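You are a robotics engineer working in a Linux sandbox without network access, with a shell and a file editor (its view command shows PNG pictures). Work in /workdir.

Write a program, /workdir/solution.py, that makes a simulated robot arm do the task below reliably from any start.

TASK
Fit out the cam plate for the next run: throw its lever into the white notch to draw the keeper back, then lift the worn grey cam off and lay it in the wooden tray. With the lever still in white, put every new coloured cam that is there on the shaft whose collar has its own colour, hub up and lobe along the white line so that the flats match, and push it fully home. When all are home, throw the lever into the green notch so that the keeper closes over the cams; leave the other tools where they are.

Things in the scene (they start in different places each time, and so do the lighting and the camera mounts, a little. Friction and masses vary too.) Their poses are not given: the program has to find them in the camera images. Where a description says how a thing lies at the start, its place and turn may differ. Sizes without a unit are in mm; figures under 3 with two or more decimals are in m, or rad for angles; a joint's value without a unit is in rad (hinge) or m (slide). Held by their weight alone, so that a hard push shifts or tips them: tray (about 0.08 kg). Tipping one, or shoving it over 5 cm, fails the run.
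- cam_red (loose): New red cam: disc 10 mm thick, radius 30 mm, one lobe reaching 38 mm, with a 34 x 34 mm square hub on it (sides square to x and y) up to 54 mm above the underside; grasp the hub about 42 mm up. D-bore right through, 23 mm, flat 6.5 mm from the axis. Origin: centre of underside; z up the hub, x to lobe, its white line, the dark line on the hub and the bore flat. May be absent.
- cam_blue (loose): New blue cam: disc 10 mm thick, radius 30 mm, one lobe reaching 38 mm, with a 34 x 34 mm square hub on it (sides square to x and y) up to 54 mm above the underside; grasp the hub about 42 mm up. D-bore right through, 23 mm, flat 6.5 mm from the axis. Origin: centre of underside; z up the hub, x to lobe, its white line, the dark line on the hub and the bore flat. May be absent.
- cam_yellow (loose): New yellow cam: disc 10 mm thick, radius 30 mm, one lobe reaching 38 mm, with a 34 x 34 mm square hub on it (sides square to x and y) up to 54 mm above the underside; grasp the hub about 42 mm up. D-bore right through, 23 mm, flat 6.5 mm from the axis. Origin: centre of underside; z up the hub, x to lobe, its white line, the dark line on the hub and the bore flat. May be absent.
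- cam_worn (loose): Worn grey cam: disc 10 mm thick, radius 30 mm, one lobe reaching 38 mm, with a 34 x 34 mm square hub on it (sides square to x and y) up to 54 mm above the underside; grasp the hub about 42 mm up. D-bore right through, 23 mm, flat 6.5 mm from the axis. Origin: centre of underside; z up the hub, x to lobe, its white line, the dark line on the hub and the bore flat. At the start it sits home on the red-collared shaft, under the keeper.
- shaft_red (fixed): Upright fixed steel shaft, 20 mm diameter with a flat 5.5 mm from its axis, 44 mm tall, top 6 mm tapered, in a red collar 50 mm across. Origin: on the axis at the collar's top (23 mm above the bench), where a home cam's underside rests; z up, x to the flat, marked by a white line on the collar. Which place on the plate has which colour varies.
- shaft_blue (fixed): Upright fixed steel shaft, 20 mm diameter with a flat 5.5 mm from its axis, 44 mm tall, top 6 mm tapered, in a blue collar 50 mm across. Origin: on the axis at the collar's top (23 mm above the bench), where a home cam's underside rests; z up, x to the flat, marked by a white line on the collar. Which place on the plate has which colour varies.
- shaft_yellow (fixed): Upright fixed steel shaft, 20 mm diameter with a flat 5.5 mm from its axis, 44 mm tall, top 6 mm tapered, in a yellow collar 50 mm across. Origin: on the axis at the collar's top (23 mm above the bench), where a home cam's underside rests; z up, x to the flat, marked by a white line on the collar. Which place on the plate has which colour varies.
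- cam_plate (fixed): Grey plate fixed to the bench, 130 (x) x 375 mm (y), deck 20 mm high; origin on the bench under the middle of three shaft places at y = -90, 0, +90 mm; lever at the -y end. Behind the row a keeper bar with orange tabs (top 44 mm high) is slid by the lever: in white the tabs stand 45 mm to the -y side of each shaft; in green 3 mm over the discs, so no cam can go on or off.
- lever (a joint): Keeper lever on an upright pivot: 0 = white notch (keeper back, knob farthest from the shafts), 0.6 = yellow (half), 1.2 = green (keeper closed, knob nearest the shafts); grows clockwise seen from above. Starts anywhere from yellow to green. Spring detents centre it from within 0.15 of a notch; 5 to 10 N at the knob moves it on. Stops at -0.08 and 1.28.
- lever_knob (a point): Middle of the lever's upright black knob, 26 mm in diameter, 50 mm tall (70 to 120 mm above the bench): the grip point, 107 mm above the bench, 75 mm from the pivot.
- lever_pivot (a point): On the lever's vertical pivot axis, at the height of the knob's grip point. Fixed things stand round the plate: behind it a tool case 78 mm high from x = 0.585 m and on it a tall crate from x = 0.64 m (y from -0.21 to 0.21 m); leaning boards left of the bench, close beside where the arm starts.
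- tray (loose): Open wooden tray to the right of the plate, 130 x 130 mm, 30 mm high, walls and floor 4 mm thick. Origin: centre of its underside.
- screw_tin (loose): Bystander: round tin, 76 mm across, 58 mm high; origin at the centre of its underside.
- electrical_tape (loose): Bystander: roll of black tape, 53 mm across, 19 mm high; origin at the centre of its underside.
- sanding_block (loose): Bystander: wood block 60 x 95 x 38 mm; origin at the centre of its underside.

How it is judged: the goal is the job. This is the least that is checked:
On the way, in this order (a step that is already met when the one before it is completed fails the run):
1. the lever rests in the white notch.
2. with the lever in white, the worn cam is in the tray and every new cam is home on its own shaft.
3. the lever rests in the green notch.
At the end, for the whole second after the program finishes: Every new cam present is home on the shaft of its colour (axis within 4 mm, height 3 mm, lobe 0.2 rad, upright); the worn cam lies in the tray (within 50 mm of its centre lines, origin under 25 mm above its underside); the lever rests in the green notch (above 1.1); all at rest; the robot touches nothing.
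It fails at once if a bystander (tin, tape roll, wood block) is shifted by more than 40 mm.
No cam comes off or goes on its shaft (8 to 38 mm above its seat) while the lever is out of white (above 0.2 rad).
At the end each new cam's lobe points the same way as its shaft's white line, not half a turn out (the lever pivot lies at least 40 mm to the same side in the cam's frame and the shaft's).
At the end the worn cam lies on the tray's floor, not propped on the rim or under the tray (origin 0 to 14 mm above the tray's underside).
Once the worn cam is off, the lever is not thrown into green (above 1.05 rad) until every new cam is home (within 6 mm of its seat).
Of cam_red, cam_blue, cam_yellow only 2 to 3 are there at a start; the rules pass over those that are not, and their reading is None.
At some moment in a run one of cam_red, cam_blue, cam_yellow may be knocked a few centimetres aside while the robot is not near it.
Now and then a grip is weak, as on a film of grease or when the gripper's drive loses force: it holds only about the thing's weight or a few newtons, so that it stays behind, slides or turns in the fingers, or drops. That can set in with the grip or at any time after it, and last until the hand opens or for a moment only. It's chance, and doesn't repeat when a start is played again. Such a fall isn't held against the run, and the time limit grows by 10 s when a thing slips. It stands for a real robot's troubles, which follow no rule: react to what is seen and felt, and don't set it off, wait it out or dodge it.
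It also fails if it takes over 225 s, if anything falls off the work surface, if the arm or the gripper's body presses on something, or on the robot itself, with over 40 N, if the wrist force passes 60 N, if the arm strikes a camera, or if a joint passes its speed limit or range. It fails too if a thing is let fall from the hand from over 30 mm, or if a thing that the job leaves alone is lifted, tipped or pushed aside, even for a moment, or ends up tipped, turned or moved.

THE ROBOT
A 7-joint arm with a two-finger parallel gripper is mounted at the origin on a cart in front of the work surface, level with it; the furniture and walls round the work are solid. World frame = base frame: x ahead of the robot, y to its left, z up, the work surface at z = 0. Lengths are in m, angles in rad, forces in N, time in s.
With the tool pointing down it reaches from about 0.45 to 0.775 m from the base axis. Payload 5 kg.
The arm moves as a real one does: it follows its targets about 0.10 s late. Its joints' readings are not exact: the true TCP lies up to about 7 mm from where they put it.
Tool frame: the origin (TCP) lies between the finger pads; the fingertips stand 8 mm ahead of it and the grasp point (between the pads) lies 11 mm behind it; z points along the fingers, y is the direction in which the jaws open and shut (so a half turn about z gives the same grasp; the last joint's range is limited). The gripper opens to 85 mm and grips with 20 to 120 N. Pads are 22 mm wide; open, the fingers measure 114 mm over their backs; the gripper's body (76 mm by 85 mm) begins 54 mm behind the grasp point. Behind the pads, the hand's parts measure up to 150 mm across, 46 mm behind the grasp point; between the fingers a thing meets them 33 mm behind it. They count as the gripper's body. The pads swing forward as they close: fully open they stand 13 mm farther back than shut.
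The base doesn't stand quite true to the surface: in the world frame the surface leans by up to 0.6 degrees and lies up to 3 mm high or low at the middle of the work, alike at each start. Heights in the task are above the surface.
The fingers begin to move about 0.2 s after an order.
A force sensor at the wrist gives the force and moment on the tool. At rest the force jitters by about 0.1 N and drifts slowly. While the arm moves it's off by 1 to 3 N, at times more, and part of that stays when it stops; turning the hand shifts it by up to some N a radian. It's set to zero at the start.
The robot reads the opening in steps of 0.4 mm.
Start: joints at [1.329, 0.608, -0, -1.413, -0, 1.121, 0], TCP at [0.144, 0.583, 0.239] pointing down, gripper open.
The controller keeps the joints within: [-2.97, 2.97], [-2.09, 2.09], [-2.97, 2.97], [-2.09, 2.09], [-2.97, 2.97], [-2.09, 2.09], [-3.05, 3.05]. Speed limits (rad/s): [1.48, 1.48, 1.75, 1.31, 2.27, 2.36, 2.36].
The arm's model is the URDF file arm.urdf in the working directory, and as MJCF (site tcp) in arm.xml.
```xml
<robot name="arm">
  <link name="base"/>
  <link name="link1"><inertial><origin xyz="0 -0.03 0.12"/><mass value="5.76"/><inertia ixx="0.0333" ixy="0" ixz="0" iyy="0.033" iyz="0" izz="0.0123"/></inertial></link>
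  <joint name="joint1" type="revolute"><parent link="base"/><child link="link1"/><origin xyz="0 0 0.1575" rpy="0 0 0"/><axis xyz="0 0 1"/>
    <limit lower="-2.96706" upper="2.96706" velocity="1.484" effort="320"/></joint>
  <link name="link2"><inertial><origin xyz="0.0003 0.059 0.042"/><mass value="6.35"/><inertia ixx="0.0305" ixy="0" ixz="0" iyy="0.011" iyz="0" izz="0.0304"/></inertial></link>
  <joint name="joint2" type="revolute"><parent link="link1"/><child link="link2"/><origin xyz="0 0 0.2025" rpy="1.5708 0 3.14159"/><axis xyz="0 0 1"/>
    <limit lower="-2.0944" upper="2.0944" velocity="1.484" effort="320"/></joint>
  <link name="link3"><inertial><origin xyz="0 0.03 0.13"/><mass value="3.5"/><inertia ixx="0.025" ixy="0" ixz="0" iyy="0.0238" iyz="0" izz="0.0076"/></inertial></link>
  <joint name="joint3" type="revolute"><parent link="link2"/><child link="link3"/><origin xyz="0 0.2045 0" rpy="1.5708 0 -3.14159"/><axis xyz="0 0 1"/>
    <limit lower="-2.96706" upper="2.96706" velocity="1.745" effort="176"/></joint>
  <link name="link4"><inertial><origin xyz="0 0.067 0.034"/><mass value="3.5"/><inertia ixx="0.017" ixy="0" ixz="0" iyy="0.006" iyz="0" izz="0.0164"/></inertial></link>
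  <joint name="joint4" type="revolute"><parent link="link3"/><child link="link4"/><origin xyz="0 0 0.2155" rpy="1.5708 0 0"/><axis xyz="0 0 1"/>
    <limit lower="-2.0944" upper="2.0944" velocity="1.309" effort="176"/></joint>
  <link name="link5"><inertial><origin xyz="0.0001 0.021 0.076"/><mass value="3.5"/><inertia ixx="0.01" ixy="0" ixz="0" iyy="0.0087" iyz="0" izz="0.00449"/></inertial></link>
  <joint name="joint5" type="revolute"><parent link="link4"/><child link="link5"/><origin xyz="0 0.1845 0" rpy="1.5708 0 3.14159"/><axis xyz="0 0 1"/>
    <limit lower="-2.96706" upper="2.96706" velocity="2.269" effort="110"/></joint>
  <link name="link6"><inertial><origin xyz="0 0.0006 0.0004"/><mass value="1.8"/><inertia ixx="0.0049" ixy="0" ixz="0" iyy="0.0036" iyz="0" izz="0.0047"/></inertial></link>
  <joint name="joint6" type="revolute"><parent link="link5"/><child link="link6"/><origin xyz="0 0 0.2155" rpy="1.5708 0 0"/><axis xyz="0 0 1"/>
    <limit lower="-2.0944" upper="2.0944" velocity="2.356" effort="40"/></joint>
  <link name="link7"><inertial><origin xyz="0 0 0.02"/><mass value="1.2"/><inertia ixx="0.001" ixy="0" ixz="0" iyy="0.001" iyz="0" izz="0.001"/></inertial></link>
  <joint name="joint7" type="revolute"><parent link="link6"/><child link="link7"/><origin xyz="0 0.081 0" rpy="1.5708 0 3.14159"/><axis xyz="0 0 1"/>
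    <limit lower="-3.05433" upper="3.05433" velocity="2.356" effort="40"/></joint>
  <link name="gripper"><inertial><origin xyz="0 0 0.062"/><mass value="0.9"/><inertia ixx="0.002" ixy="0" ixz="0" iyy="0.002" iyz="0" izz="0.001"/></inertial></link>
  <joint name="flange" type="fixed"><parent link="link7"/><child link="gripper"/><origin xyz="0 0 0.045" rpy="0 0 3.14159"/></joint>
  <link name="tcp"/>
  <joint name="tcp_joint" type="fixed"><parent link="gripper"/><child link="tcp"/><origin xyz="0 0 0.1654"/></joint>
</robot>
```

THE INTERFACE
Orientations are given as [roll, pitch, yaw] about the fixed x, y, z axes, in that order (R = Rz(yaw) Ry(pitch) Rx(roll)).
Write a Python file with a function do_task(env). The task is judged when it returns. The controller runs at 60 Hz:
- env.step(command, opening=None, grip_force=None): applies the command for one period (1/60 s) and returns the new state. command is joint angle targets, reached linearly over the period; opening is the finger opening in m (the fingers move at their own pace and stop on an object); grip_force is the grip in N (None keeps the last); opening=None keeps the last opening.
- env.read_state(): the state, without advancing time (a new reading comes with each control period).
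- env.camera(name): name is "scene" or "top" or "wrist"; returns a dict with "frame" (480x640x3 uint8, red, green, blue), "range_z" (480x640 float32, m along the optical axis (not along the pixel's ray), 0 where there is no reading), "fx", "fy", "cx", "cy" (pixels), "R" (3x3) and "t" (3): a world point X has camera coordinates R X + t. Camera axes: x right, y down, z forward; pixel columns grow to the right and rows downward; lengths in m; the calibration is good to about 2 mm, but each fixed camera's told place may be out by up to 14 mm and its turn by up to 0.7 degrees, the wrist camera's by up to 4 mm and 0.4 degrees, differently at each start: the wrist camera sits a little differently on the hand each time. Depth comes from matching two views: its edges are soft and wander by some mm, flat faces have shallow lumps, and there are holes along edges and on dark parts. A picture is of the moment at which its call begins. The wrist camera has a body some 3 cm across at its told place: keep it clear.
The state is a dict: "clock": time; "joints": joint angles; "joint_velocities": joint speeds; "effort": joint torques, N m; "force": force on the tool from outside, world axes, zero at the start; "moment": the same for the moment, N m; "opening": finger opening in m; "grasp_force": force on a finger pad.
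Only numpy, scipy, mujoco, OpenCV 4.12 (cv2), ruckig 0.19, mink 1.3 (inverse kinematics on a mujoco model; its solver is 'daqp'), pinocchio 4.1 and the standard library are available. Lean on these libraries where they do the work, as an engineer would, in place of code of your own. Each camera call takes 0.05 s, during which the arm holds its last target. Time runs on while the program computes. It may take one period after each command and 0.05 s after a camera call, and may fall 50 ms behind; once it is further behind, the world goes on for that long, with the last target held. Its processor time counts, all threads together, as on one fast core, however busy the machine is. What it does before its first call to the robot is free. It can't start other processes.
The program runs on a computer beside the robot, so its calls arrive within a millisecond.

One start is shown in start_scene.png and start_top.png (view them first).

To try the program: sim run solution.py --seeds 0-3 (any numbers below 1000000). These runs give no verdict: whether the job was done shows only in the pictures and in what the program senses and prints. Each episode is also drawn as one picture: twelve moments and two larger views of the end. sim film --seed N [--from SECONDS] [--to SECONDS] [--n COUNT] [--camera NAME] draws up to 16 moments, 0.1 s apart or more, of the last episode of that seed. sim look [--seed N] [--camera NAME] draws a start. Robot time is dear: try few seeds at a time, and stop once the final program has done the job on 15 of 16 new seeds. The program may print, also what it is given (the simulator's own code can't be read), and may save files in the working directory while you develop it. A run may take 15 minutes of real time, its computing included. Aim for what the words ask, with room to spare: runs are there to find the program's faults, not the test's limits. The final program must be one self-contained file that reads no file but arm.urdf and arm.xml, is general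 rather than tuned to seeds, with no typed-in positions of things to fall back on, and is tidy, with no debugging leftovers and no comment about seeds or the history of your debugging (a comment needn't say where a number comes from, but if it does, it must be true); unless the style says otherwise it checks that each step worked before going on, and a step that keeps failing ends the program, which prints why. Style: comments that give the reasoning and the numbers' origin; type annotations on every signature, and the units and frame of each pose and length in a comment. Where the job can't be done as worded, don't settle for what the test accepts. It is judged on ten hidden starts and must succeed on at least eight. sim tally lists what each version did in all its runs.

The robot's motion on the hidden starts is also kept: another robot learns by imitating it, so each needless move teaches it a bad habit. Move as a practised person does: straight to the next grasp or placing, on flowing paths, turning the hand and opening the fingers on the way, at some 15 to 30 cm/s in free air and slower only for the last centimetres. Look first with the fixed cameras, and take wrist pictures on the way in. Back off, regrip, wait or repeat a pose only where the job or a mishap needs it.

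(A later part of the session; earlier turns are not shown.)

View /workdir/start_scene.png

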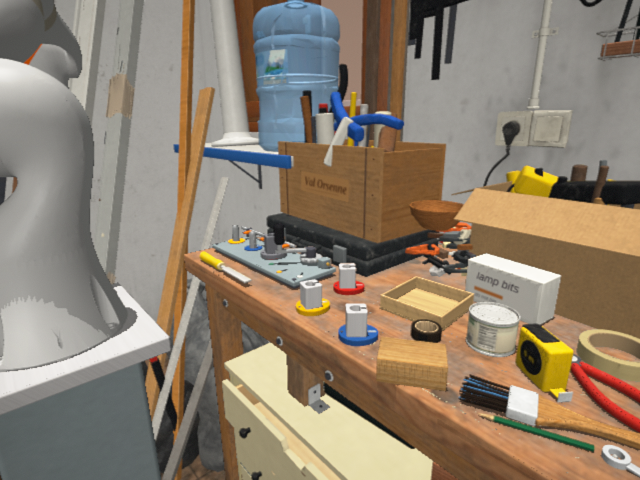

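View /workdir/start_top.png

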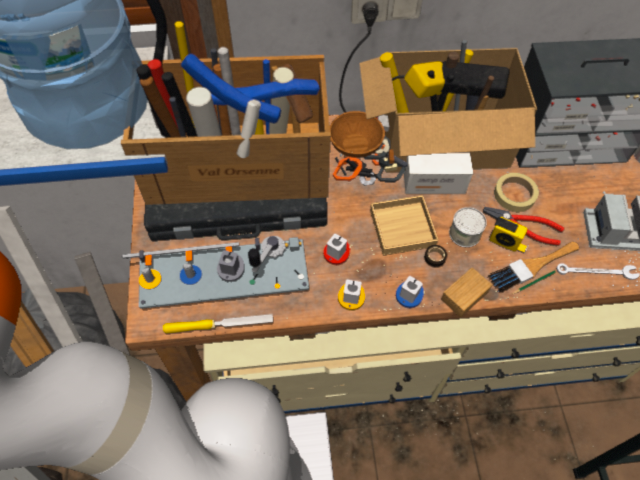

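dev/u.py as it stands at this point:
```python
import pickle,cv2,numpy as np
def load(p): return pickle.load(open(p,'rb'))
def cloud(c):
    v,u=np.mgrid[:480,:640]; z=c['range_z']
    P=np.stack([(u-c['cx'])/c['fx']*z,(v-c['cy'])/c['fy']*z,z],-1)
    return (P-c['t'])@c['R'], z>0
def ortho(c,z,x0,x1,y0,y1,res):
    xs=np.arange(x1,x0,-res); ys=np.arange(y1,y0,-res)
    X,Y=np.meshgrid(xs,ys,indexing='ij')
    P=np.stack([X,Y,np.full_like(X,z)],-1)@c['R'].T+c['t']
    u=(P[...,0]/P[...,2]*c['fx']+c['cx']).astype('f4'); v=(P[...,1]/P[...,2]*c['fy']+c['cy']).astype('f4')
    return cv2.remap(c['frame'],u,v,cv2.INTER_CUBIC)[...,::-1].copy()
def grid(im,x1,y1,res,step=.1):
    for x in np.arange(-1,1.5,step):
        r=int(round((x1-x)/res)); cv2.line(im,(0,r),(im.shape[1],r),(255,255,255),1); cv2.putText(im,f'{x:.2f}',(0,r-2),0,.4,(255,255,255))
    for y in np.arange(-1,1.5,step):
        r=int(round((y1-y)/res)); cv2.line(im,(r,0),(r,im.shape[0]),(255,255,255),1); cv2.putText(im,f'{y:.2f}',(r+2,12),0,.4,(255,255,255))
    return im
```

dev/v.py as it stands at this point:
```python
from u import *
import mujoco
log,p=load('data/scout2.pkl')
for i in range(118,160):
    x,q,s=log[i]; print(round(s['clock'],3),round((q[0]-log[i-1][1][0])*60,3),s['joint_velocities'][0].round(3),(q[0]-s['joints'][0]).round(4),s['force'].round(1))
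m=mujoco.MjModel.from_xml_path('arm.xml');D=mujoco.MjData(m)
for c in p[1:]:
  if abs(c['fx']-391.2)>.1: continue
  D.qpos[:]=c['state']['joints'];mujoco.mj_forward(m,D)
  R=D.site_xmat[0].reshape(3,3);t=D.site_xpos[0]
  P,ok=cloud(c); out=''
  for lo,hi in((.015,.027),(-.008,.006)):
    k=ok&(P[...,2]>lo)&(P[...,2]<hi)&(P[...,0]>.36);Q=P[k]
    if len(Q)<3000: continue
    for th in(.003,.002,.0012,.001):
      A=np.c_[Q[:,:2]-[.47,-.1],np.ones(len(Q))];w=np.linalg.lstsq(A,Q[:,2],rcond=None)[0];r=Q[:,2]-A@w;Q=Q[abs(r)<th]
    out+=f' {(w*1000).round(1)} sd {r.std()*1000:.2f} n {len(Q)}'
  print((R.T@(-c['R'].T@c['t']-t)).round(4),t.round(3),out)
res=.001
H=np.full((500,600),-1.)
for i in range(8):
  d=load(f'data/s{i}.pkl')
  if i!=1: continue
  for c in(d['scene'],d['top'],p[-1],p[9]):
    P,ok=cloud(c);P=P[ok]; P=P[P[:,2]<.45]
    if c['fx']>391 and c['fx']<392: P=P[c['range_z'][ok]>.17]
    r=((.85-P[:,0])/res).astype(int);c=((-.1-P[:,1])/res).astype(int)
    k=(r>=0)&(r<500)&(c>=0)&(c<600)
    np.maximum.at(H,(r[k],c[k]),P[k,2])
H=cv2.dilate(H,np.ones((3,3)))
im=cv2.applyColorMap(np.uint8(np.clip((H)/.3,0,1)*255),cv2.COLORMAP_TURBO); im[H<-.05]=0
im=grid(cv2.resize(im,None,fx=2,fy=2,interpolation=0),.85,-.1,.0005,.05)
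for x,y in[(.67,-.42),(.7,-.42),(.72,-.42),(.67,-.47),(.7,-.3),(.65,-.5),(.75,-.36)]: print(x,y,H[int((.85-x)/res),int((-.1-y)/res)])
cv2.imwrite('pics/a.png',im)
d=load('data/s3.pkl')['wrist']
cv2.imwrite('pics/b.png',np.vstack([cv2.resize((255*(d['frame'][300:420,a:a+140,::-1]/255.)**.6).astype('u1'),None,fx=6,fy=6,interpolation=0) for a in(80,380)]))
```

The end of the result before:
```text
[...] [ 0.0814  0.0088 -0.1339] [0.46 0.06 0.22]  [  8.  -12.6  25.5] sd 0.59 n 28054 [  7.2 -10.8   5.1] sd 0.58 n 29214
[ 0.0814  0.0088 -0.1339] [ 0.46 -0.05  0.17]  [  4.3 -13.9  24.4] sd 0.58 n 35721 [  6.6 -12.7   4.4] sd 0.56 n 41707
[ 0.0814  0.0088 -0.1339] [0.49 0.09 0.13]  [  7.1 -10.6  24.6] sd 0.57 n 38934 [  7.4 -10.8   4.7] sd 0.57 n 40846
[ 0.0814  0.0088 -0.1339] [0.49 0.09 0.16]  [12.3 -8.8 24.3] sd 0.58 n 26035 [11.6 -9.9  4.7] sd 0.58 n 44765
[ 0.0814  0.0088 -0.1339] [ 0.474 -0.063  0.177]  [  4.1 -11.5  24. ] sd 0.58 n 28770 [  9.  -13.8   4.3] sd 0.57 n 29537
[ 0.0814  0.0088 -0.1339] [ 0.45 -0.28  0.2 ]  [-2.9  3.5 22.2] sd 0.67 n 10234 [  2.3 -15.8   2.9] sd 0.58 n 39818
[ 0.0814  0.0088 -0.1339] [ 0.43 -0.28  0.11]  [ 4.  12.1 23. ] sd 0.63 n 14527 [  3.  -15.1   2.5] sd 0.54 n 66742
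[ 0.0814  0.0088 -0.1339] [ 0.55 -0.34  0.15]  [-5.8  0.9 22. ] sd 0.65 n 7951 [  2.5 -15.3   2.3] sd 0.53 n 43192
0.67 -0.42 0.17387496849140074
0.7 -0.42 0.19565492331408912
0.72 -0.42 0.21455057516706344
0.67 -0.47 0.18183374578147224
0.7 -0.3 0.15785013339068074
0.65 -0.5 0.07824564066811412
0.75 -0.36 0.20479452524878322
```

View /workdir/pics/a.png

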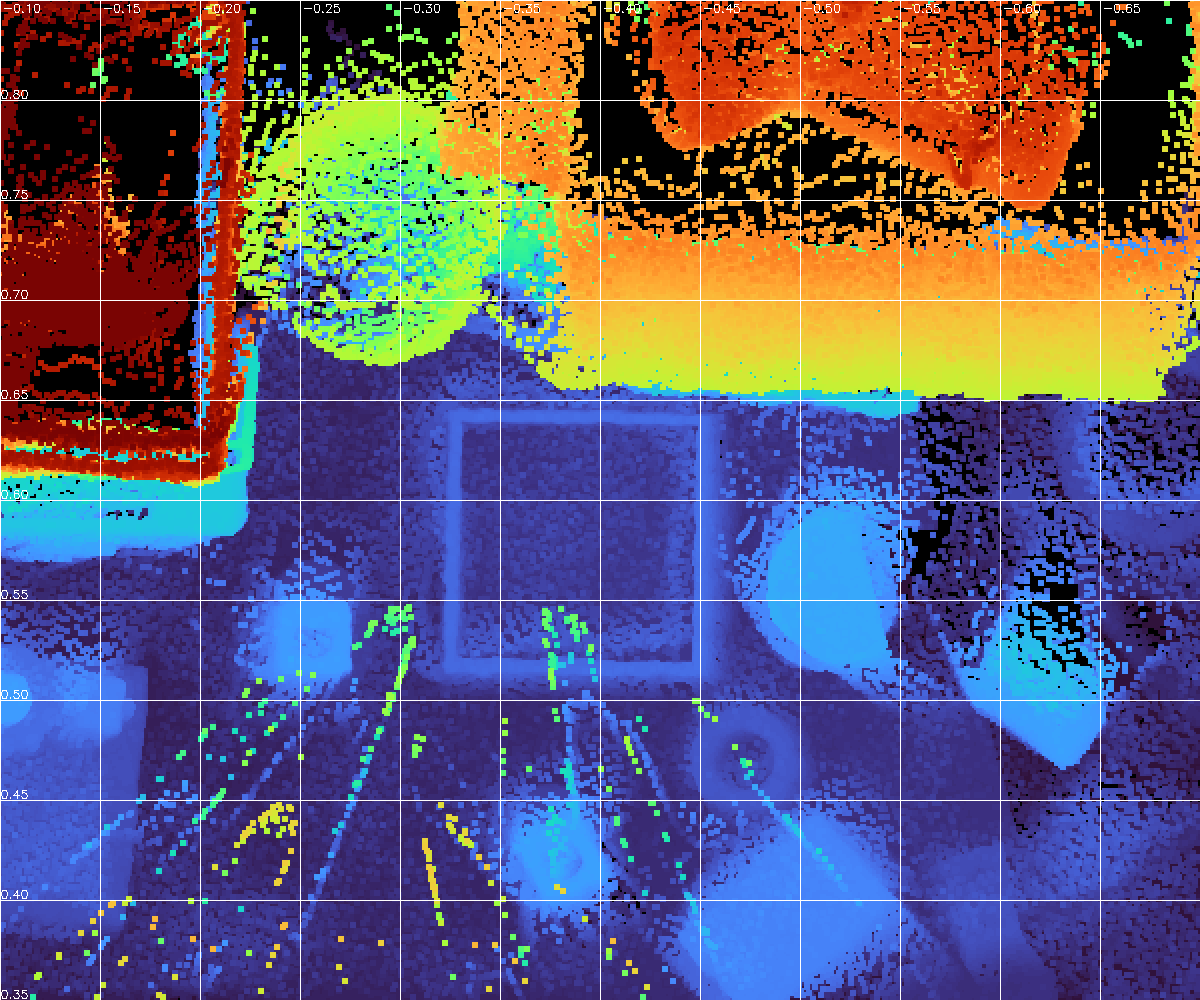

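```bash
cd /workdir; cat > dev/v.py <<'E'
from u import *
import mujoco
m=mujoco.MjModel.from_xml_path('arm.xml');D=mujoco.MjData(m)
ims=[]
for i in (3,0):
  d=load(f'data/s{i}.pkl');D.qpos[:]=d['state']['joints'];mujoco.mj_forward(m,D)
  R=D.site_xmat[0].reshape(3,3);p=D.site_xpos[0];c=d['wrist']
  im=cv2.resize((255*(c['frame'][...,::-1]/255.)**.6).astype('u1'),None,fx=6,fy=6,interpolation=0)
  for s in(-1,1):
    X=np.array([[.011,s*.0427,-.0425],[.011,s*.0427,-.005],[-.011,s*.0427,-.005],[-.011,s*.0427,-.0425]])@R.T+p
    Q=X@c['R'].T+c['t'];uv=Q[:,:2]/Q[:,2:]*c['fx']+[c['cx'],c['cy']]
    cv2.polylines(im,[np.int32((uv+.5)*6)],True,(0,0,255))
  ims.append(np.hstack([im[1800:2700,a*6:a*6+840] for a in(90,390)]))
cv2.imwrite('pics/b.png',np.vstack(ims))
for i in range(8):
  d=load(f'data/s{i}.pkl');c=d['wrist'];P,ok=cloud(c);T=(P-p)@R
  out=[]
  for s in(-1,1):
    k=ok&(abs(T[...,0])<.006)&(T[...,2]>-.03)&(T[...,2]<-.015)&(abs(T[...,1]-s*.0427)<.008); out.append(np.median(T[k][:,1]))
  print(np.round(out,4),np.round(np.mean(out),4),np.diff(out))
E
python dev/v.py
```

View /workdir/pics/b.png

```text
[-0.0418  0.0437] 0.001 [0.08552591]
[-0.0422  0.0426] 0.0002 [0.08476453]
[-0.0456  0.0398] -0.0029 [0.08537822]
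[-0.043   0.0427] -0.0002 [0.0856926]
[-0.043   0.0426] -0.0002 [0.08568316]
[-0.0421  0.0433] 0.0006 [0.08540443]
[-0.0419  0.0436] 0.0009 [0.0854612]
[-0.0438  0.0413] -0.0013 [0.085139]
```

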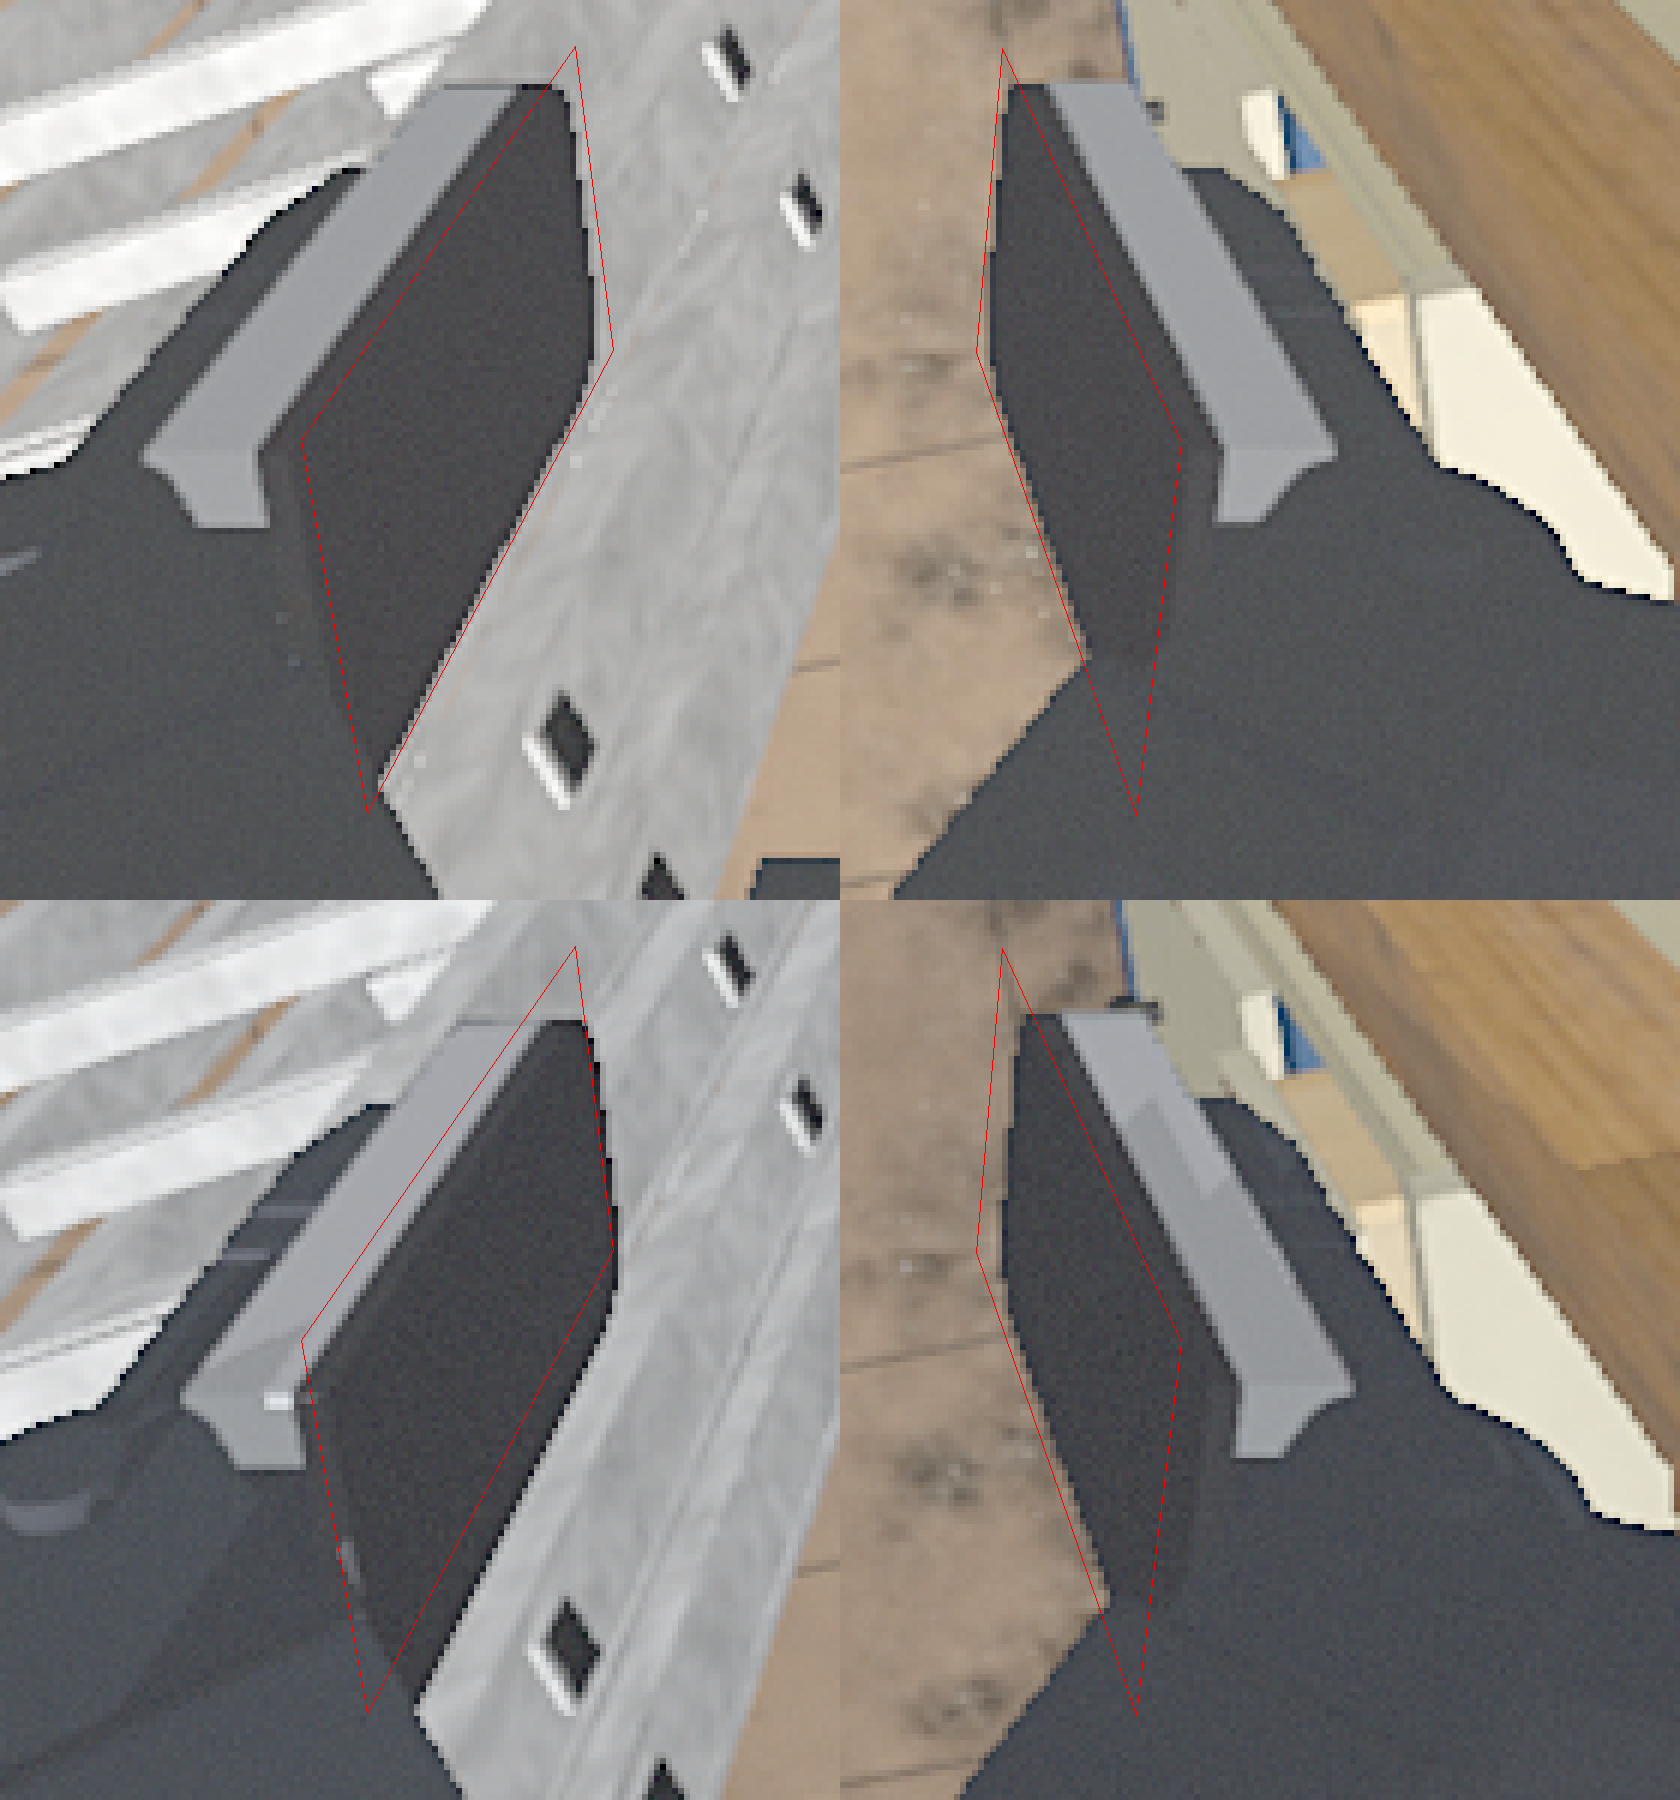

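```bash
cd /workdir; cat > dev/p1_head.py <<'E'
"""Fit out the cam plate: lever to white, worn cam to the tray, new cams home, lever to green.

The top camera gives a rough map. Each grasp and placing is then aimed from a wrist picture
taken on the way in, finished by feel, and checked in another picture.

Units are m, rad, N and s. Frames:
  world  the robot's base frame;
  bench  the world frame levelled onto the work surface (z = 0 on it) as the wrist camera sees it;
  tool   at the TCP: z along the fingers, y along the jaws, the camera on the +x side;
  plate, shaft, cam  as the task defines them.
A Frame is a 4x4 transform. A Pose is [x, y, z, yaw, tilt x, tilt y] in the bench frame.
Positions and frames are in the bench frame unless a comment says otherwise.
"""
from __future__ import annotations

from collections import deque
from collections.abc import Callable, Iterable
from dataclasses import dataclass
from typing import Any

import cv2
import mink
import mujoco
import numpy as np
import ruckig
from scipy.optimize import least_squares
from scipy.spatial import cKDTree
from scipy.spatial.transform import Rotation

cv2.setNumThreads(1)  # processor time is charged for all threads together

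Array = np.ndarray
Frame = np.ndarray
Pose = np.ndarray

# Sizes in m and lever angles in rad, from the task description.
DISC_RADIUS, DISC_TOP, LOBE_REACH = 0.030, 0.010, 0.038
HUB_HALF, HUB_TOP = 0.017, 0.054
BORE_RADIUS, BORE_FLAT = 0.0115, 0.0065
SHAFT_RADIUS, SHAFT_HEIGHT, COLLAR_RADIUS = 0.010, 0.044, 0.025
DECK, SEAT = 0.020, 0.023  # above the bench
SHAFT_PLACES = (-0.090, 0.0, 0.090)  # y, plate frame
KNOB_RADIUS, KNOB_TOP, KNOB_GRIP, LEVER_ARM = 0.013, 0.120, 0.107, 0.075
WHITE, YELLOW, GREEN = 0.0, 0.6, 1.2
TRAY_HALF, TRAY_RIM, TRAY_FLOOR = 0.065, 0.030, 0.004
GRASP_BEHIND_TCP, TIPS_AHEAD_OF_TCP = 0.011, 0.008
TCP_ON_CAM = 0.042 - GRASP_BEHIND_TCP  # TCP above the underside of a held cam

# Parts of the plate that the task doesn't give, measured in wrist pictures (m, plate frame).
PLATE_CENTRE, PLATE_HALF = np.array([0.0, -0.0725]), np.array([0.065, 0.1875])
PIVOT = np.array([0.045, -0.195, 0.0])

# Hue ranges (degrees) and least saturation of the paints; bench, tray and orange tabs fall outside.
PAINTS = {"red": (-15, 11, 0.55), "yellow": (41, 68, 0.60), "blue": (198, 240, 0.42)}


class Mishap(Exception):
    """A step went wrong in a way that another try may put right."""


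class GiveUp(Exception):
    """The job can't go on."""


# ---------------------------------------------------------------- geometry

def frame_at(position: Iterable[float], yaw: float = 0.0) -> Frame:
    """Upright frame at a position (m), turned by yaw (rad) about z."""
    frame = np.eye(4)
    frame[:2, :2] = [[np.cos(yaw), -np.sin(yaw)], [np.sin(yaw), np.cos(yaw)]]
    frame[:3, 3] = position
    return frame


def twist(motion: Array) -> Frame:
    """Frame from a shift (m) followed by a rotation vector (rad)."""
    frame = frame_at(motion[:3])
    frame[:3, :3] = cv2.Rodrigues(np.asarray(motion[3:], float))[0]
    return frame


def apply(frame: Frame, points: Array) -> Array:
    """Points (m) given in a frame, expressed in that frame's parent."""
    return points @ frame[:3, :3].T + frame[:3, 3]


def inverse(frame: Frame) -> Frame:
    return np.linalg.inv(frame)


def yaw_of(frame: Frame) -> float:
    """Heading (rad) of a frame's x axis."""
    return float(np.arctan2(frame[1, 0], frame[0, 0]))


def tilt_of(frame: Frame) -> float:
    """Angle (rad) between a frame's z axis and the vertical."""
    return float(np.arccos(np.clip(frame[2, 2], -1.0, 1.0)))


def wrap(angle: float) -> float:
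    """The same angle (rad) within half a turn of zero."""
    return (angle + np.pi) % (2 * np.pi) - np.pi


def gap(a: Array, b: Array) -> float:
    """Horizontal distance (m) between two positions or poses."""
    return float(np.hypot(a[0] - b[0], a[1] - b[1]))


POINT_DOWN = np.diag([1.0, -1.0, -1.0, 1.0])


def tool_frame(pose: Pose) -> Frame:
    """The tool frame of a pose; with no tilt the fingers point straight down."""
    return twist(np.r_[pose[:3], pose[4:], 0.0]) @ frame_at((0, 0, 0), pose[3]) @ POINT_DOWN


def tool_pose(tool: Frame) -> Pose:
    """The pose of a tool frame. Its yaw is within half a turn of the direction away from the
    base, which is the middle of the last joint's range."""
    upright = tool @ POINT_DOWN
    axis = np.array([-upright[1, 2], upright[0, 2]])
    tilt = axis / max(np.linalg.norm(axis), 1e-9) * tilt_of(upright)
    yaw = yaw_of(twist(np.r_[0, 0, 0, -tilt, 0]) @ upright)
    outward = np.arctan2(tool[1, 3], tool[0, 3])
    return np.r_[tool[:3, 3], outward + wrap(yaw - outward), tilt]


def raised(pose: Pose, height: float) -> Pose:
    """A pose moved up by a height (m)."""
    return pose + [0, 0, height, 0, 0, 0]


E
cat > dev/p2_vision.py <<'E'
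# ---------------------------------------------------------------- seeing

@dataclass
class View:
    """One picture, and where it was taken from."""
    rgb: Array
    depth: Array  # m along the optical axis, 0 where unknown
    focal: Array  # pixels
    centre: Array  # pixels
    camera: Frame
    tool: Frame  # the hand at that moment

    def project(self, points: Array) -> Array:
        """Pixel coordinates of points (m)."""
        local = apply(inverse(self.camera), points)
        return local[..., :2] / np.maximum(local[..., 2:], 1e-3) * self.focal + self.centre

    def shows(self, points: Array) -> Array:
        """Which points (m) are in the picture with nothing over 15 mm in front of them."""
        pixels = self.project(points)
        inside = np.all((pixels > 2) & (pixels < [637, 477]), axis=-1)
        seen = self.sample(self.depth, points, cv2.INTER_NEAREST)
        return inside & (seen > apply(inverse(self.camera), points)[..., 2] - 0.015)

    def sample(self, image: Array, points: Array, method: int = cv2.INTER_LINEAR) -> Array:
        """An image's values at a two-dimensional grid of points (m)."""
        return cv2.remap(image, self.project(points).astype(np.float32), None, method)

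    def cloud(self, stride: int, beyond: float | None = None) -> tuple[Array, Array]:
        """Points (m) and their colours for every stride-th pixel. With `beyond`, what is less than
        that far (m) ahead of the TCP is left out, together with its smeared outline."""
        rows, columns = np.mgrid[:480:stride, :640:stride].astype(np.float32)
        depth = self.depth[::stride, ::stride]
        local = np.dstack([(columns - self.centre[0]) / self.focal[0] * depth,
                           (rows - self.centre[1]) / self.focal[1] * depth, depth])
        keep = depth > 0
        if beyond is not None:
            ahead = (inverse(self.tool) @ self.camera)[2]
            hand = keep & (local @ ahead[:3] + ahead[3] < beyond)
            keep &= cv2.dilate(hand.astype(np.uint8), np.ones((2 * (8 // stride) + 1,) * 2)) == 0
        return apply(self.camera, local[keep]), self.rgb[::stride, ::stride][keep]


def painted(colours: Array, paint: str) -> Array:
    """Which of some RGB colours are of a paint."""
    if colours.size == 0:
        return np.zeros(colours.shape[:-1], bool)
    hsv = cv2.cvtColor(colours.reshape(1, -1, 3), cv2.COLOR_RGB2HSV)[0].astype(float)
    low, high, saturation = PAINTS[paint]
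    match = ((2 * hsv[:, 0] - low) % 360 <= high - low) & (hsv[:, 1] > 255 * saturation) & (hsv[:, 2] > 35)
    return match.reshape(colours.shape[:-1])


def near(points: Array, position: Array, radius: float) -> Array:
    """Which points are horizontally within a radius (m) of a position."""
    return np.hypot(points[:, 0] - position[0], points[:, 1] - position[1]) < radius


def level_frame(points: Array, levels: tuple[float, ...], start: float, about: Array) -> Frame:
    """The bench frame, in the frame of the points (m), from faces at known levels (m) above the
    bench. `start` is the bench's rough height; the levelling leaves the spot `about` in place."""
    design = np.c_[points[:, :2] - about[:2], np.ones(len(points))]
    plane = np.array([0.0, 0.0, start])
    for band in (0.008, 0.005, 0.003, 0.002, 0.0015):
        error = (points[:, 2] - design @ plane)[:, None] - levels
        error = error[np.arange(len(error)), np.abs(error).argmin(axis=1)]
        on = np.abs(error) < band
        plane += np.linalg.lstsq(design[on], error[on], rcond=None)[0]
    spot = np.r_[about[:2], 0.0]
    return twist(np.r_[about[:2], plane[2], plane[1], -plane[0], 0.0]) @ frame_at(-spot)


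class HeightMap:
    """The greatest height (m) seen in each cell of a grid over the bench; -1 where unseen."""

    def __init__(self, points: Array, cell: float) -> None:
        self.cell = cell  # m
        self.corner = points[:, :2].min(axis=0)  # m, centre of cell (0, 0)
        index = np.rint((points[:, :2] - self.corner) / cell).astype(int)
        self.heights = np.full(index.max(axis=0) + 1, -1.0, np.float32)
        np.maximum.at(self.heights, (index[:, 0], index[:, 1]), points[:, 2].astype(np.float32))

    def blobs(self, level: float, sizes: tuple[float, float]) -> list[Frame]:
        """Things that stand above a level (m) and whose outline there has both sides within
        `sizes` (m): for each a frame in the middle of its top, square to the outline."""
        mask = cv2.morphologyEx((self.heights > level).astype(np.uint8), cv2.MORPH_CLOSE, np.ones((3, 3)))
        found = []
        for contour in cv2.findContours(mask, cv2.RETR_EXTERNAL, cv2.CHAIN_APPROX_SIMPLE)[0]:
            (column, row), sides, degrees = cv2.minAreaRect(contour)
            if sizes[0] < min(sides) * self.cell and max(sides) * self.cell < sizes[1]:
                left, first, width, height = cv2.boundingRect(contour)
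                patch = self.heights[first:first + height, left:left + width]
                top = np.percentile(patch[patch > level], 75)
                found.append(frame_at([*(self.corner + np.array([row, column]) * self.cell), top], -np.radians(degrees)))
        return found

    def match(self, level: tuple[float, float], weights: Callable[[Array, Array], Array],
              reach: float, yaws: Array) -> tuple[Frame, float]:
        """Where a shape fits best, and how well (1 at most). weights(x, y), for x and y within
        `reach` (m) of the shape's origin, is +1 where its height lies within `level` (m),
        -1 where it lies below, and 0 where it doesn't matter."""
        seen = self.heights > -0.5
        image = np.where((self.heights > level[0]) & (self.heights < level[1]), 1, -1) * seen
        image = np.where(self.heights > level[1], 0, image).astype(np.float32)
        count = int(reach / self.cell)
        x, y = np.mgrid[-count:count + 1, -count:count + 1] * self.cell
        best, best_score = np.eye(4), -1.0
        for yaw in yaws:
            kernel = weights(np.cos(yaw) * x + np.sin(yaw) * y, np.cos(yaw) * y - np.sin(yaw) * x)
            kernel = np.where(kernel > 0, 0.5 / (kernel > 0).sum(), 0.5 * kernel / (kernel < 0).sum())
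            scores = cv2.filter2D(image, -1, kernel, borderType=cv2.BORDER_CONSTANT)
            _, score, _, (column, row) = cv2.minMaxLoc(scores)
            if score > best_score:
                best, best_score = frame_at([*(self.corner + np.array([row, column]) * self.cell), 0.0], yaw), score
        return best, best_score


def plate_weights(x: Array, y: Array) -> Array:
    """The deck, ringed by lower bench; x and y (m) from the deck's centre."""
    outside = np.maximum(np.abs(x) - PLATE_HALF[0], np.abs(y) - PLATE_HALF[1])
    return (outside < 0) * 1.0 - ((outside > 0.003) & (outside < 0.018))


def tray_weights(x: Array, y: Array) -> Array:
    """The tray's rim, with lower ground inside and out; x and y (m) from its centre."""
    off_rim = np.abs(np.maximum(np.abs(x), np.abs(y)) - (TRAY_HALF - 0.002))
    return (off_rim < 0.003) * 1.0 - ((off_rim > 0.010) & (off_rim < 0.022))


def fit_edges(view: View, image: Array, frame: Frame, edges: tuple[Array, Array, Array],
              free: list[int], reaches: tuple[float, ...]) -> tuple[Frame, float]:
    """Shift a frame along its `free` axes until model edges lie on the image's rising edges.

    `edges` holds points (m), tangents and directions towards the higher image values, all in that
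    frame. Each pass searches as far as one of `reaches` (m). Returns the frame and the share of
    points that end within 0.5 mm of an edge."""
    points, tangents, across = edges
    agree = np.zeros(len(points), bool)
    for reach in reaches:
        steps = np.linspace(-reach, reach, 61)
        profile = view.sample(image, apply(frame, points[:, None] + steps[:, None] * across[:, None]))
        rise = np.gradient(cv2.GaussianBlur(profile.astype(np.float32), (7, 1), 0), axis=1)
        offset = steps[rise.argmax(axis=1)]
        strength = np.clip(rise.max(axis=1) / max(np.median(rise.max(axis=1)), 1e-6), 0, 1)
        # A found edge fixes only the plane that holds it and the camera.
        normals = np.cross(points - apply(inverse(frame), view.camera[:3, 3]), tangents)
        normals /= np.sum(normals * across, axis=1, keepdims=True)
        design = normals[:, free]
        shift = least_squares(lambda s: strength * (design @ s - offset), np.zeros(len(free)),
                              lambda s: strength[:, None] * design, loss="cauchy",
                              f_scale=reach / 8, x_scale=0.001, max_nfev=8).x
        agree = (np.abs(design @ shift - offset) < 0.0005) & (strength > 0.3)
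        frame = frame @ frame_at(np.eye(3)[:, free] @ shift)
    return frame, float(agree.mean())


def mount_error(view: View, opening: float) -> Array:
    """How far (m, tool frame) the wrist camera sits from its told place, from the outline of the
    black pads in a picture with the jaws fully open (`opening`, m)."""
    half, tip, rubber = 0.011, TIPS_AHEAD_OF_TCP - 0.013, 0.0017  # m; the rubber's thickness is measured
    x, y, z = np.eye(3)
    rows = []
    for side in (-1, 1):
        face = side * opening / 2
        rows += [([a, face, tip], x, -side * y) for a in np.linspace(-0.007, 0.007, 12)]
        rows += [([-half, face, tip - a], z, -side * y) for a in np.linspace(0.004, 0.024, 12)]
        rows += [([half, face + side * rubber, tip - a], z, side * y) for a in np.linspace(0.004, 0.030, 12)]
    edges = tuple(np.array(column, float) for column in zip(*rows))
    brightness = np.log(view.rgb.max(axis=2).astype(np.float32) + 20)
    pads, share = fit_edges(view, brightness, view.tool, edges, [0, 1, 2], (0.006, 0.003, 0.0015, 0.001))
    if share < 0.6:
        raise GiveUp("the finger pads can't be made out in the wrist picture")
    return -(inverse(view.tool) @ pads)[:3, 3]


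def find_collar(view: View, paint: str, guess: Array, reach: float) -> Array | None:
    """Centre (m) of the top of a painted collar within `reach` (m) of a guess, if it shows well."""
    span = np.arange(-reach - COLLAR_RADIUS, reach + COLLAR_RADIUS, 0.001)
    grid = np.dstack([*np.meshgrid(guess[0] + span, guess[1] + span), np.full((len(span),) * 2, SEAT)])
    mask = painted(view.sample(view.rgb, grid), paint).astype(np.float32)
    scores = cv2.filter2D(mask, -1, cv2.getStructuringElement(cv2.MORPH_ELLIPSE, (51, 51)).astype(np.float32))
    centre = grid[np.unravel_index(scores.argmax(), scores.shape)]
    angles = np.linspace(0, 2 * np.pi, 72, endpoint=False)
    outward = np.c_[np.cos(angles), np.sin(angles), np.zeros(72)]
    rim = COLLAR_RADIUS * outward
    # On the camera's side the paint's outline is the foot of the collar's wall.
    rim[np.sum(outward * (view.camera[:3, 3] - centre - rim), axis=1) > 0, 2] = DECK - SEAT
    shown = view.shows((centre + rim)[None])[0]
    if scores.max() < 600 or shown.mean() < 0.6:  # 600 mm2 is a third of the collar's top
        return None
    saturation = cv2.cvtColor(view.rgb, cv2.COLOR_RGB2HSV)[..., 1]
    edges = (rim[shown], np.cross([0, 0, 1], outward[shown]), -outward[shown])
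    collar, share = fit_edges(view, saturation, frame_at(centre), edges, [0, 1], (0.005, 0.002))
    return collar[:3, 3] if share * shown.mean() > 0.45 else None


def find_white_line(view: View, centre: Array) -> float | None:
    """Heading (rad) of the white line on the collar whose top is centred at `centre` (m)."""
    angles, radii = np.meshgrid(np.radians(np.arange(360)), np.linspace(0.015, 0.022, 8))
    grid = centre + np.dstack([radii * np.cos(angles), radii * np.sin(angles), 0 * radii])
    colours = view.sample(view.rgb, grid).astype(np.float32)
    whiteness = (colours.min(axis=2) / (colours.max(axis=2) + 1)).mean(axis=0)
    # The line is pale with paint on both sides; the shaft's image is pale too, but much wider.
    flanks = np.maximum(np.roll(whiteness, 14), np.roll(whiteness, -14))
    contrast = np.where(view.shows(grid).mean(axis=0) > 0.7, whiteness - flanks, 0)
    peak = int(contrast.argmax())
    if contrast[peak] < 0.3:
        return None
    window = peak + np.arange(-13, 14)
    weights = np.clip(whiteness[window % 360] - flanks[peak] - contrast[peak] / 3, 0, None)
    return wrap(np.radians(np.average(window, weights=weights)))


def cam_distance(points: Array) -> Array:
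    """Signed distance (m) from points (m, cam frame) to the cam's surface."""
    x, y, z = points.T

    def slab(outline: Array, top: float) -> Array:
        upright = np.abs(z - top / 2) - top / 2
        return np.hypot(np.maximum(outline, 0), np.maximum(upright, 0)) + np.minimum(np.maximum(outline, upright), 0)

    radius = np.hypot(x, y)
    lobe = np.hypot(x - np.clip(x, 0, LOBE_REACH - 0.024), y) - 0.024  # its nose is about 24 mm in radius
    disc = slab(np.minimum(radius - DISC_RADIUS, lobe), DISC_TOP)
    hub = slab(np.maximum(np.abs(x), np.abs(y)) - HUB_HALF, HUB_TOP)
    bore = np.maximum(radius - BORE_RADIUS, x - BORE_FLAT)
    return np.maximum(np.minimum(disc, hub), -bore)


def fit_cam(points: Array, cam: Frame, free: list[int], bands: tuple[float, ...]) -> tuple[Frame, int]:
    """Move a cam frame in its `free` axes (0-2 shifts, 3-5 turns) onto points (m). Each pass uses
    the points within one of `bands` (m) of its surface. Returns it and how many points lie on it."""
    middle = frame_at((0, 0, HUB_TOP / 2))
    basis = np.diag([1, 1, 1, 30, 30, 30])[:, free]  # turns count as the arc they make at about 33 mm
    for band in bands:
        local = apply(inverse(cam), points)
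        local = local[np.abs(cam_distance(local)) < band]
        if len(local) < 30:
            return cam, 0
        local = local[::1 + len(local) // 500] - middle[:3, 3]
        motion = least_squares(lambda m: cam_distance(apply(middle @ twist(basis @ m), local)),
                               np.zeros(len(free)), loss="soft_l1", f_scale=band / 5,
                               x_scale=0.001, max_nfev=6).x
        cam = cam @ middle @ inverse(middle @ twist(basis @ motion))
    return cam, int(np.sum(np.abs(cam_distance(apply(inverse(cam), points))) < 0.0015))


def turn_to_dark_line(view: View, cam: Frame) -> Frame:
    """Of a cam frame's four quarter turns, the one with x along the dark line on the hub."""
    x, y = np.meshgrid(np.linspace(0.0125, 0.0150, 4), [-0.0065, -0.0055, -0.0005, 0.0005, 0.0055, 0.0065])
    patch = np.dstack([x, y, np.full_like(x, HUB_TOP)])

    def contrast(frame: Frame) -> float:
        left, line, right = view.sample(view.rgb, apply(frame, patch)).reshape(3, -1).mean(axis=1) + 5
        return min(left, right) / line

    return max((cam @ frame_at((0, 0, 0), k * np.pi / 2) for k in range(4)), key=contrast)


def disc_paint(points: Array, colours: Array, cam: Frame) -> str | None:
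    """Name of the cam at a frame, from the colour of its disc; None if no disc shows there."""
    local = apply(inverse(cam), points)
    on_disc = (np.abs(cam_distance(local)) < 0.003) & (np.abs(local[:, 2] - DISC_TOP) < 0.004)
    disc = colours[on_disc & (np.abs(local[:, :2]).max(axis=1) > HUB_HALF + 0.003)]
    if len(disc) < 20:
        return None
    for paint in PAINTS:
        if painted(disc, paint).mean() > 0.4:
            return paint
    return "worn" if np.median(disc.min(axis=1) / (disc.max(axis=1) + 1.0)) > 0.7 else None


def find_upright_cams(view: View, points: Array, colours: Array, wanted: Iterable[str]) -> dict[str, Frame]:
    """Frames of those wanted cams that stand hub up among a wrist view's points (m)."""
    tall = points[(points[:, 2] > 0.035) & (points[:, 2] < 0.14)]
    if len(tall) < 50:
        return {}
    heights = HeightMap(tall, 0.002)
    cams: dict[str, Frame] = {}
    for level in np.arange(0.046, 0.125, 0.011):
        for top in heights.blobs(level, (0.029, 0.042)):
            if top[2, 3] - level > 0.016:  # the next level outlines this one better
                continue
            cam = top @ frame_at((0, 0, -HUB_TOP))
            close = near(points, cam[:3, 3], 0.045)
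            name = disc_paint(points[close], colours[close], cam)
            if name in wanted and name not in cams:
                above_ground = points[close & (points[:, 2] > cam[2, 3] + 0.006)]
                cams[name] = fit_cam(above_ground, turn_to_dark_line(view, cam), [0, 1, 2, 5], (0.004, 0.002))[0]
    return cams


def find_held_cam(view: View, expected: Frame) -> Frame | None:
    """The held cam's frame in the tool frame, starting from where it is expected (tool frame).
    Between flat pads it can slide and swing only in the pads' plane."""
    points = apply(inverse(view.tool), view.cloud(2)[0])
    x, y, z = points.T
    points = points[(np.abs(y) < HUB_HALF - 0.003) & (np.abs(x) < 0.06) & (z > -0.042) & (z < 0.06)]
    jaws_along_y = abs(expected[1, 1]) > 0.7
    free = [0, 2, 4] if jaws_along_y else [1, 2, 3]
    best, most = None, 150
    for slide, swing in ((0, 0), (0.012, 0), (-0.010, 0), (0.006, 0.4), (0.006, -0.4), (0.022, 0)):
        start = twist(np.array([0, 0, slide - GRASP_BEHIND_TCP, 0, swing, 0])) @ frame_at((0, 0, GRASP_BEHIND_TCP))
        cam, count = fit_cam(points, start @ expected, free, (0.010, 0.004, 0.002))
        if count > most:
            best, most = cam, count
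        if most > 0.7 * len(points):
            break
    return best


def find_knob(points: Array, pivot: Array) -> Array | None:
    """Position (m) of the lever's knob at bench height, from the outline of its top."""
    top = points[near(points, pivot, LEVER_ARM + 0.05) & (np.abs(points[:, 2] - KNOB_TOP) < 0.015)]
    if len(top) < 30:
        return None
    knobs = HeightMap(top, 0.0015).blobs(KNOB_TOP - 0.010, (0.019, 0.036))
    return np.r_[knobs[0][:2, 3], 0.0] if knobs else None


E
cat > dev/t1.py <<'E'
exec(open('dev/p1_head.py').read()+open('dev/p2_vision.py').read())
from u import load, ortho
import time
m=mujoco.MjModel.from_xml_path('arm.xml');D=mujoco.MjData(m)
def mk(c,st,mount=np.zeros(3),bench=np.eye(4)):
    D.qpos[:]=st['joints'];mujoco.mj_forward(m,D)
    T=np.eye(4);T[:3,:3]=D.site_xmat[0].reshape(3,3);T[:3,3]=D.site_xpos[0]
    C=np.eye(4);C[:3,:3]=c['R'];C[:3,3]=c['t'];C=inverse(C);C[:3,3]+=T[:3,:3]@mount
    return View(c['frame'],c['range_z'],np.array([c['fx'],c['fy']]),np.array([c['cx'],c['cy']]),inverse(bench)@C,inverse(bench)@T)
np.set_printoptions(precision=2,suppress=True,linewidth=170)
if __name__=='__main__':
  for i in range(8):
    d=load(f'data/s{i}.pkl');v=mk(d['wrist'],d['state'])
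    t=time.time();e=mount_error(v,d['state']['opening']);t=time.time()-t
    v=mk(d['wrist'],d['state'],e);T=apply(inverse(v.tool),v.cloud(1)[0]);out=[]
    for s in(-1,1):
      k=(abs(T[...,0])<.006)&(T[...,2]>-.03)&(T[...,2]<-.015)&(abs(T[...,1]-s*.0427)<.008); out.append(np.median(T[k][:,1]))
      k=(abs(T[...,0]-.011)<.006)&(T[...,2]>-.035)&(T[...,2]<-.015)&(abs(T[...,1]-s*.0470)<.001); out.append(np.median(T[k][:,0]))
    print(e*1000,round(t,3),np.array(out)*1000)
  log,p=load('data/scout2.pkl')
  e=mount_error(mk(p[1],p[1]['state']),.0854);print(e*1000)
  v=mk(p[4],p[4]['state'],e);P=v.cloud(6,.02)[0];B=level_frame(P,(0,.02),.004,np.array([.47,.03]));print(B*1000)
  for i,c in enumerate(p):
    if i<2 or abs(c['fx']-391.2)>.1: continue
    v=mk(c,c['state'],e,B);print(i,v.tool[:3,3])
    for n,g in(('blue',[.48,.19]),('yellow',[.47,.0])):
        t=time.time();r=find_collar(v,n,np.array(g),.02)
        if r is not None: print('  ',n,r*1000,find_white_line(v,r),round(time.time()-t,3))
    t=time.time();P,C=v.cloud(2,.012);t1=time.time()-t
    r=find_upright_cams(v,P,C,['red','blue','yellow','worn']);t=time.time()-t
    for n,T in r.items(): print('   cam',n,T[:3,3]*1000,round(yaw_of(T),3))
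    k=find_knob(P,np.array([.5,-.1]));print('   knob',None if k is None else k*1000,round(t1,3),round(t,3))
    H=HeightMap(P[near(P,[.5,-.1],.03)&(P[:,2]>.03)],.001) if (near(P,[.5,-.1],.03)&(P[:,2]>.03)).any() else None
    q=P[near(P,[.5,-.103],.022)&(P[:,2]>.06)]
    if len(q): print('   pivot',np.percentile(q[:,2],[10,50,90])*1000,np.percentile(q[:,0],99.5)*1000,np.percentile(q[:,1],.5)*1000)
E
python dev/t1.py
```

```text
[ 2.18 -1.14  1.63] 0.016 [-42.85  10.97  42.64  11.25]
[ 3.1  -0.46 -0.26] 0.013 [-42.63  11.44  42.17  11.58]
[1.78 2.76 0.93] 0.013 [-42.79  11.17  42.34  11.14]
[-0.16  0.02  1.92] 0.012 [-42.96  11.05  42.72  10.92]
[-0.32  0.09 -2.93] 0.012 [-42.99  11.03  42.74  11.15]
[-2.67 -0.83 -1.68] 0.012 [-42.88  10.98  42.51  10.75]
[ 0.23 -1.06  3.1 ] 0.012 [-43.    11.05  42.5   11.58]
[0.32 1.25 1.1 ] 0.012 [-42.6   11.25  42.53  11.72]
[ 3.07 -0.46 -0.2 ]
[[ 999.97    0.05   -8.2     0.01]
 [   0.05  999.92   12.96   -0.02]
 [   8.2   -12.96  999.88    0.65]
 [   0.      0.      0.   1000.  ]]
2 [0.39 0.17 0.23]
   cam worn [476.88  97.02  23.79] -0.821
   knob None 0.006 0.014
3 [0.43 0.1  0.22]
   cam worn [477.34  96.08  22.93] -0.783
   knob [447.94 -47.12   0.  ] 0.003 0.013
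4 [0.46 0.06 0.22]
   cam worn [477.51  95.11  22.61] -0.814
   knob [450.51 -46.97   0.  ] 0.003 0.012
5 [ 0.46 -0.05  0.16]
   cam worn [476.8   94.46  21.24] -0.789
   knob [448.16 -50.22   0.  ] 0.003 0.012
6 [0.49 0.09 0.13]
   cam worn [477.18  96.96  22.1 ] -0.785
   knob None 0.003 0.012
7 [0.49 0.09 0.16]
   cam worn [476.51  96.91  22.24] -0.8
   knob None 0.003 0.012
8 [ 0.48 -0.07  0.17]
   cam worn [476.7   94.58  21.32] -0.801
   knob [447.79 -49.23   0.  ] 0.003 0.013
9 [ 0.45 -0.28  0.19]
   cam red [ 533.5  -256.74   -2.42] 0.002
   cam yellow [ 422.46 -382.19   -1.22] 0.467
   knob None 0.003 0.018
12 [ 0.43 -0.28  0.1 ]
   cam red [ 533.52 -255.66   -2.93] -0.025
   cam yellow [ 422.74 -381.56   -1.87] 0.452
   knob None 0.003 0.019
13 [ 0.55 -0.34  0.14]
   cam red [ 534.24 -256.57   -3.35] 0.011
   knob None 0.003 0.012
```

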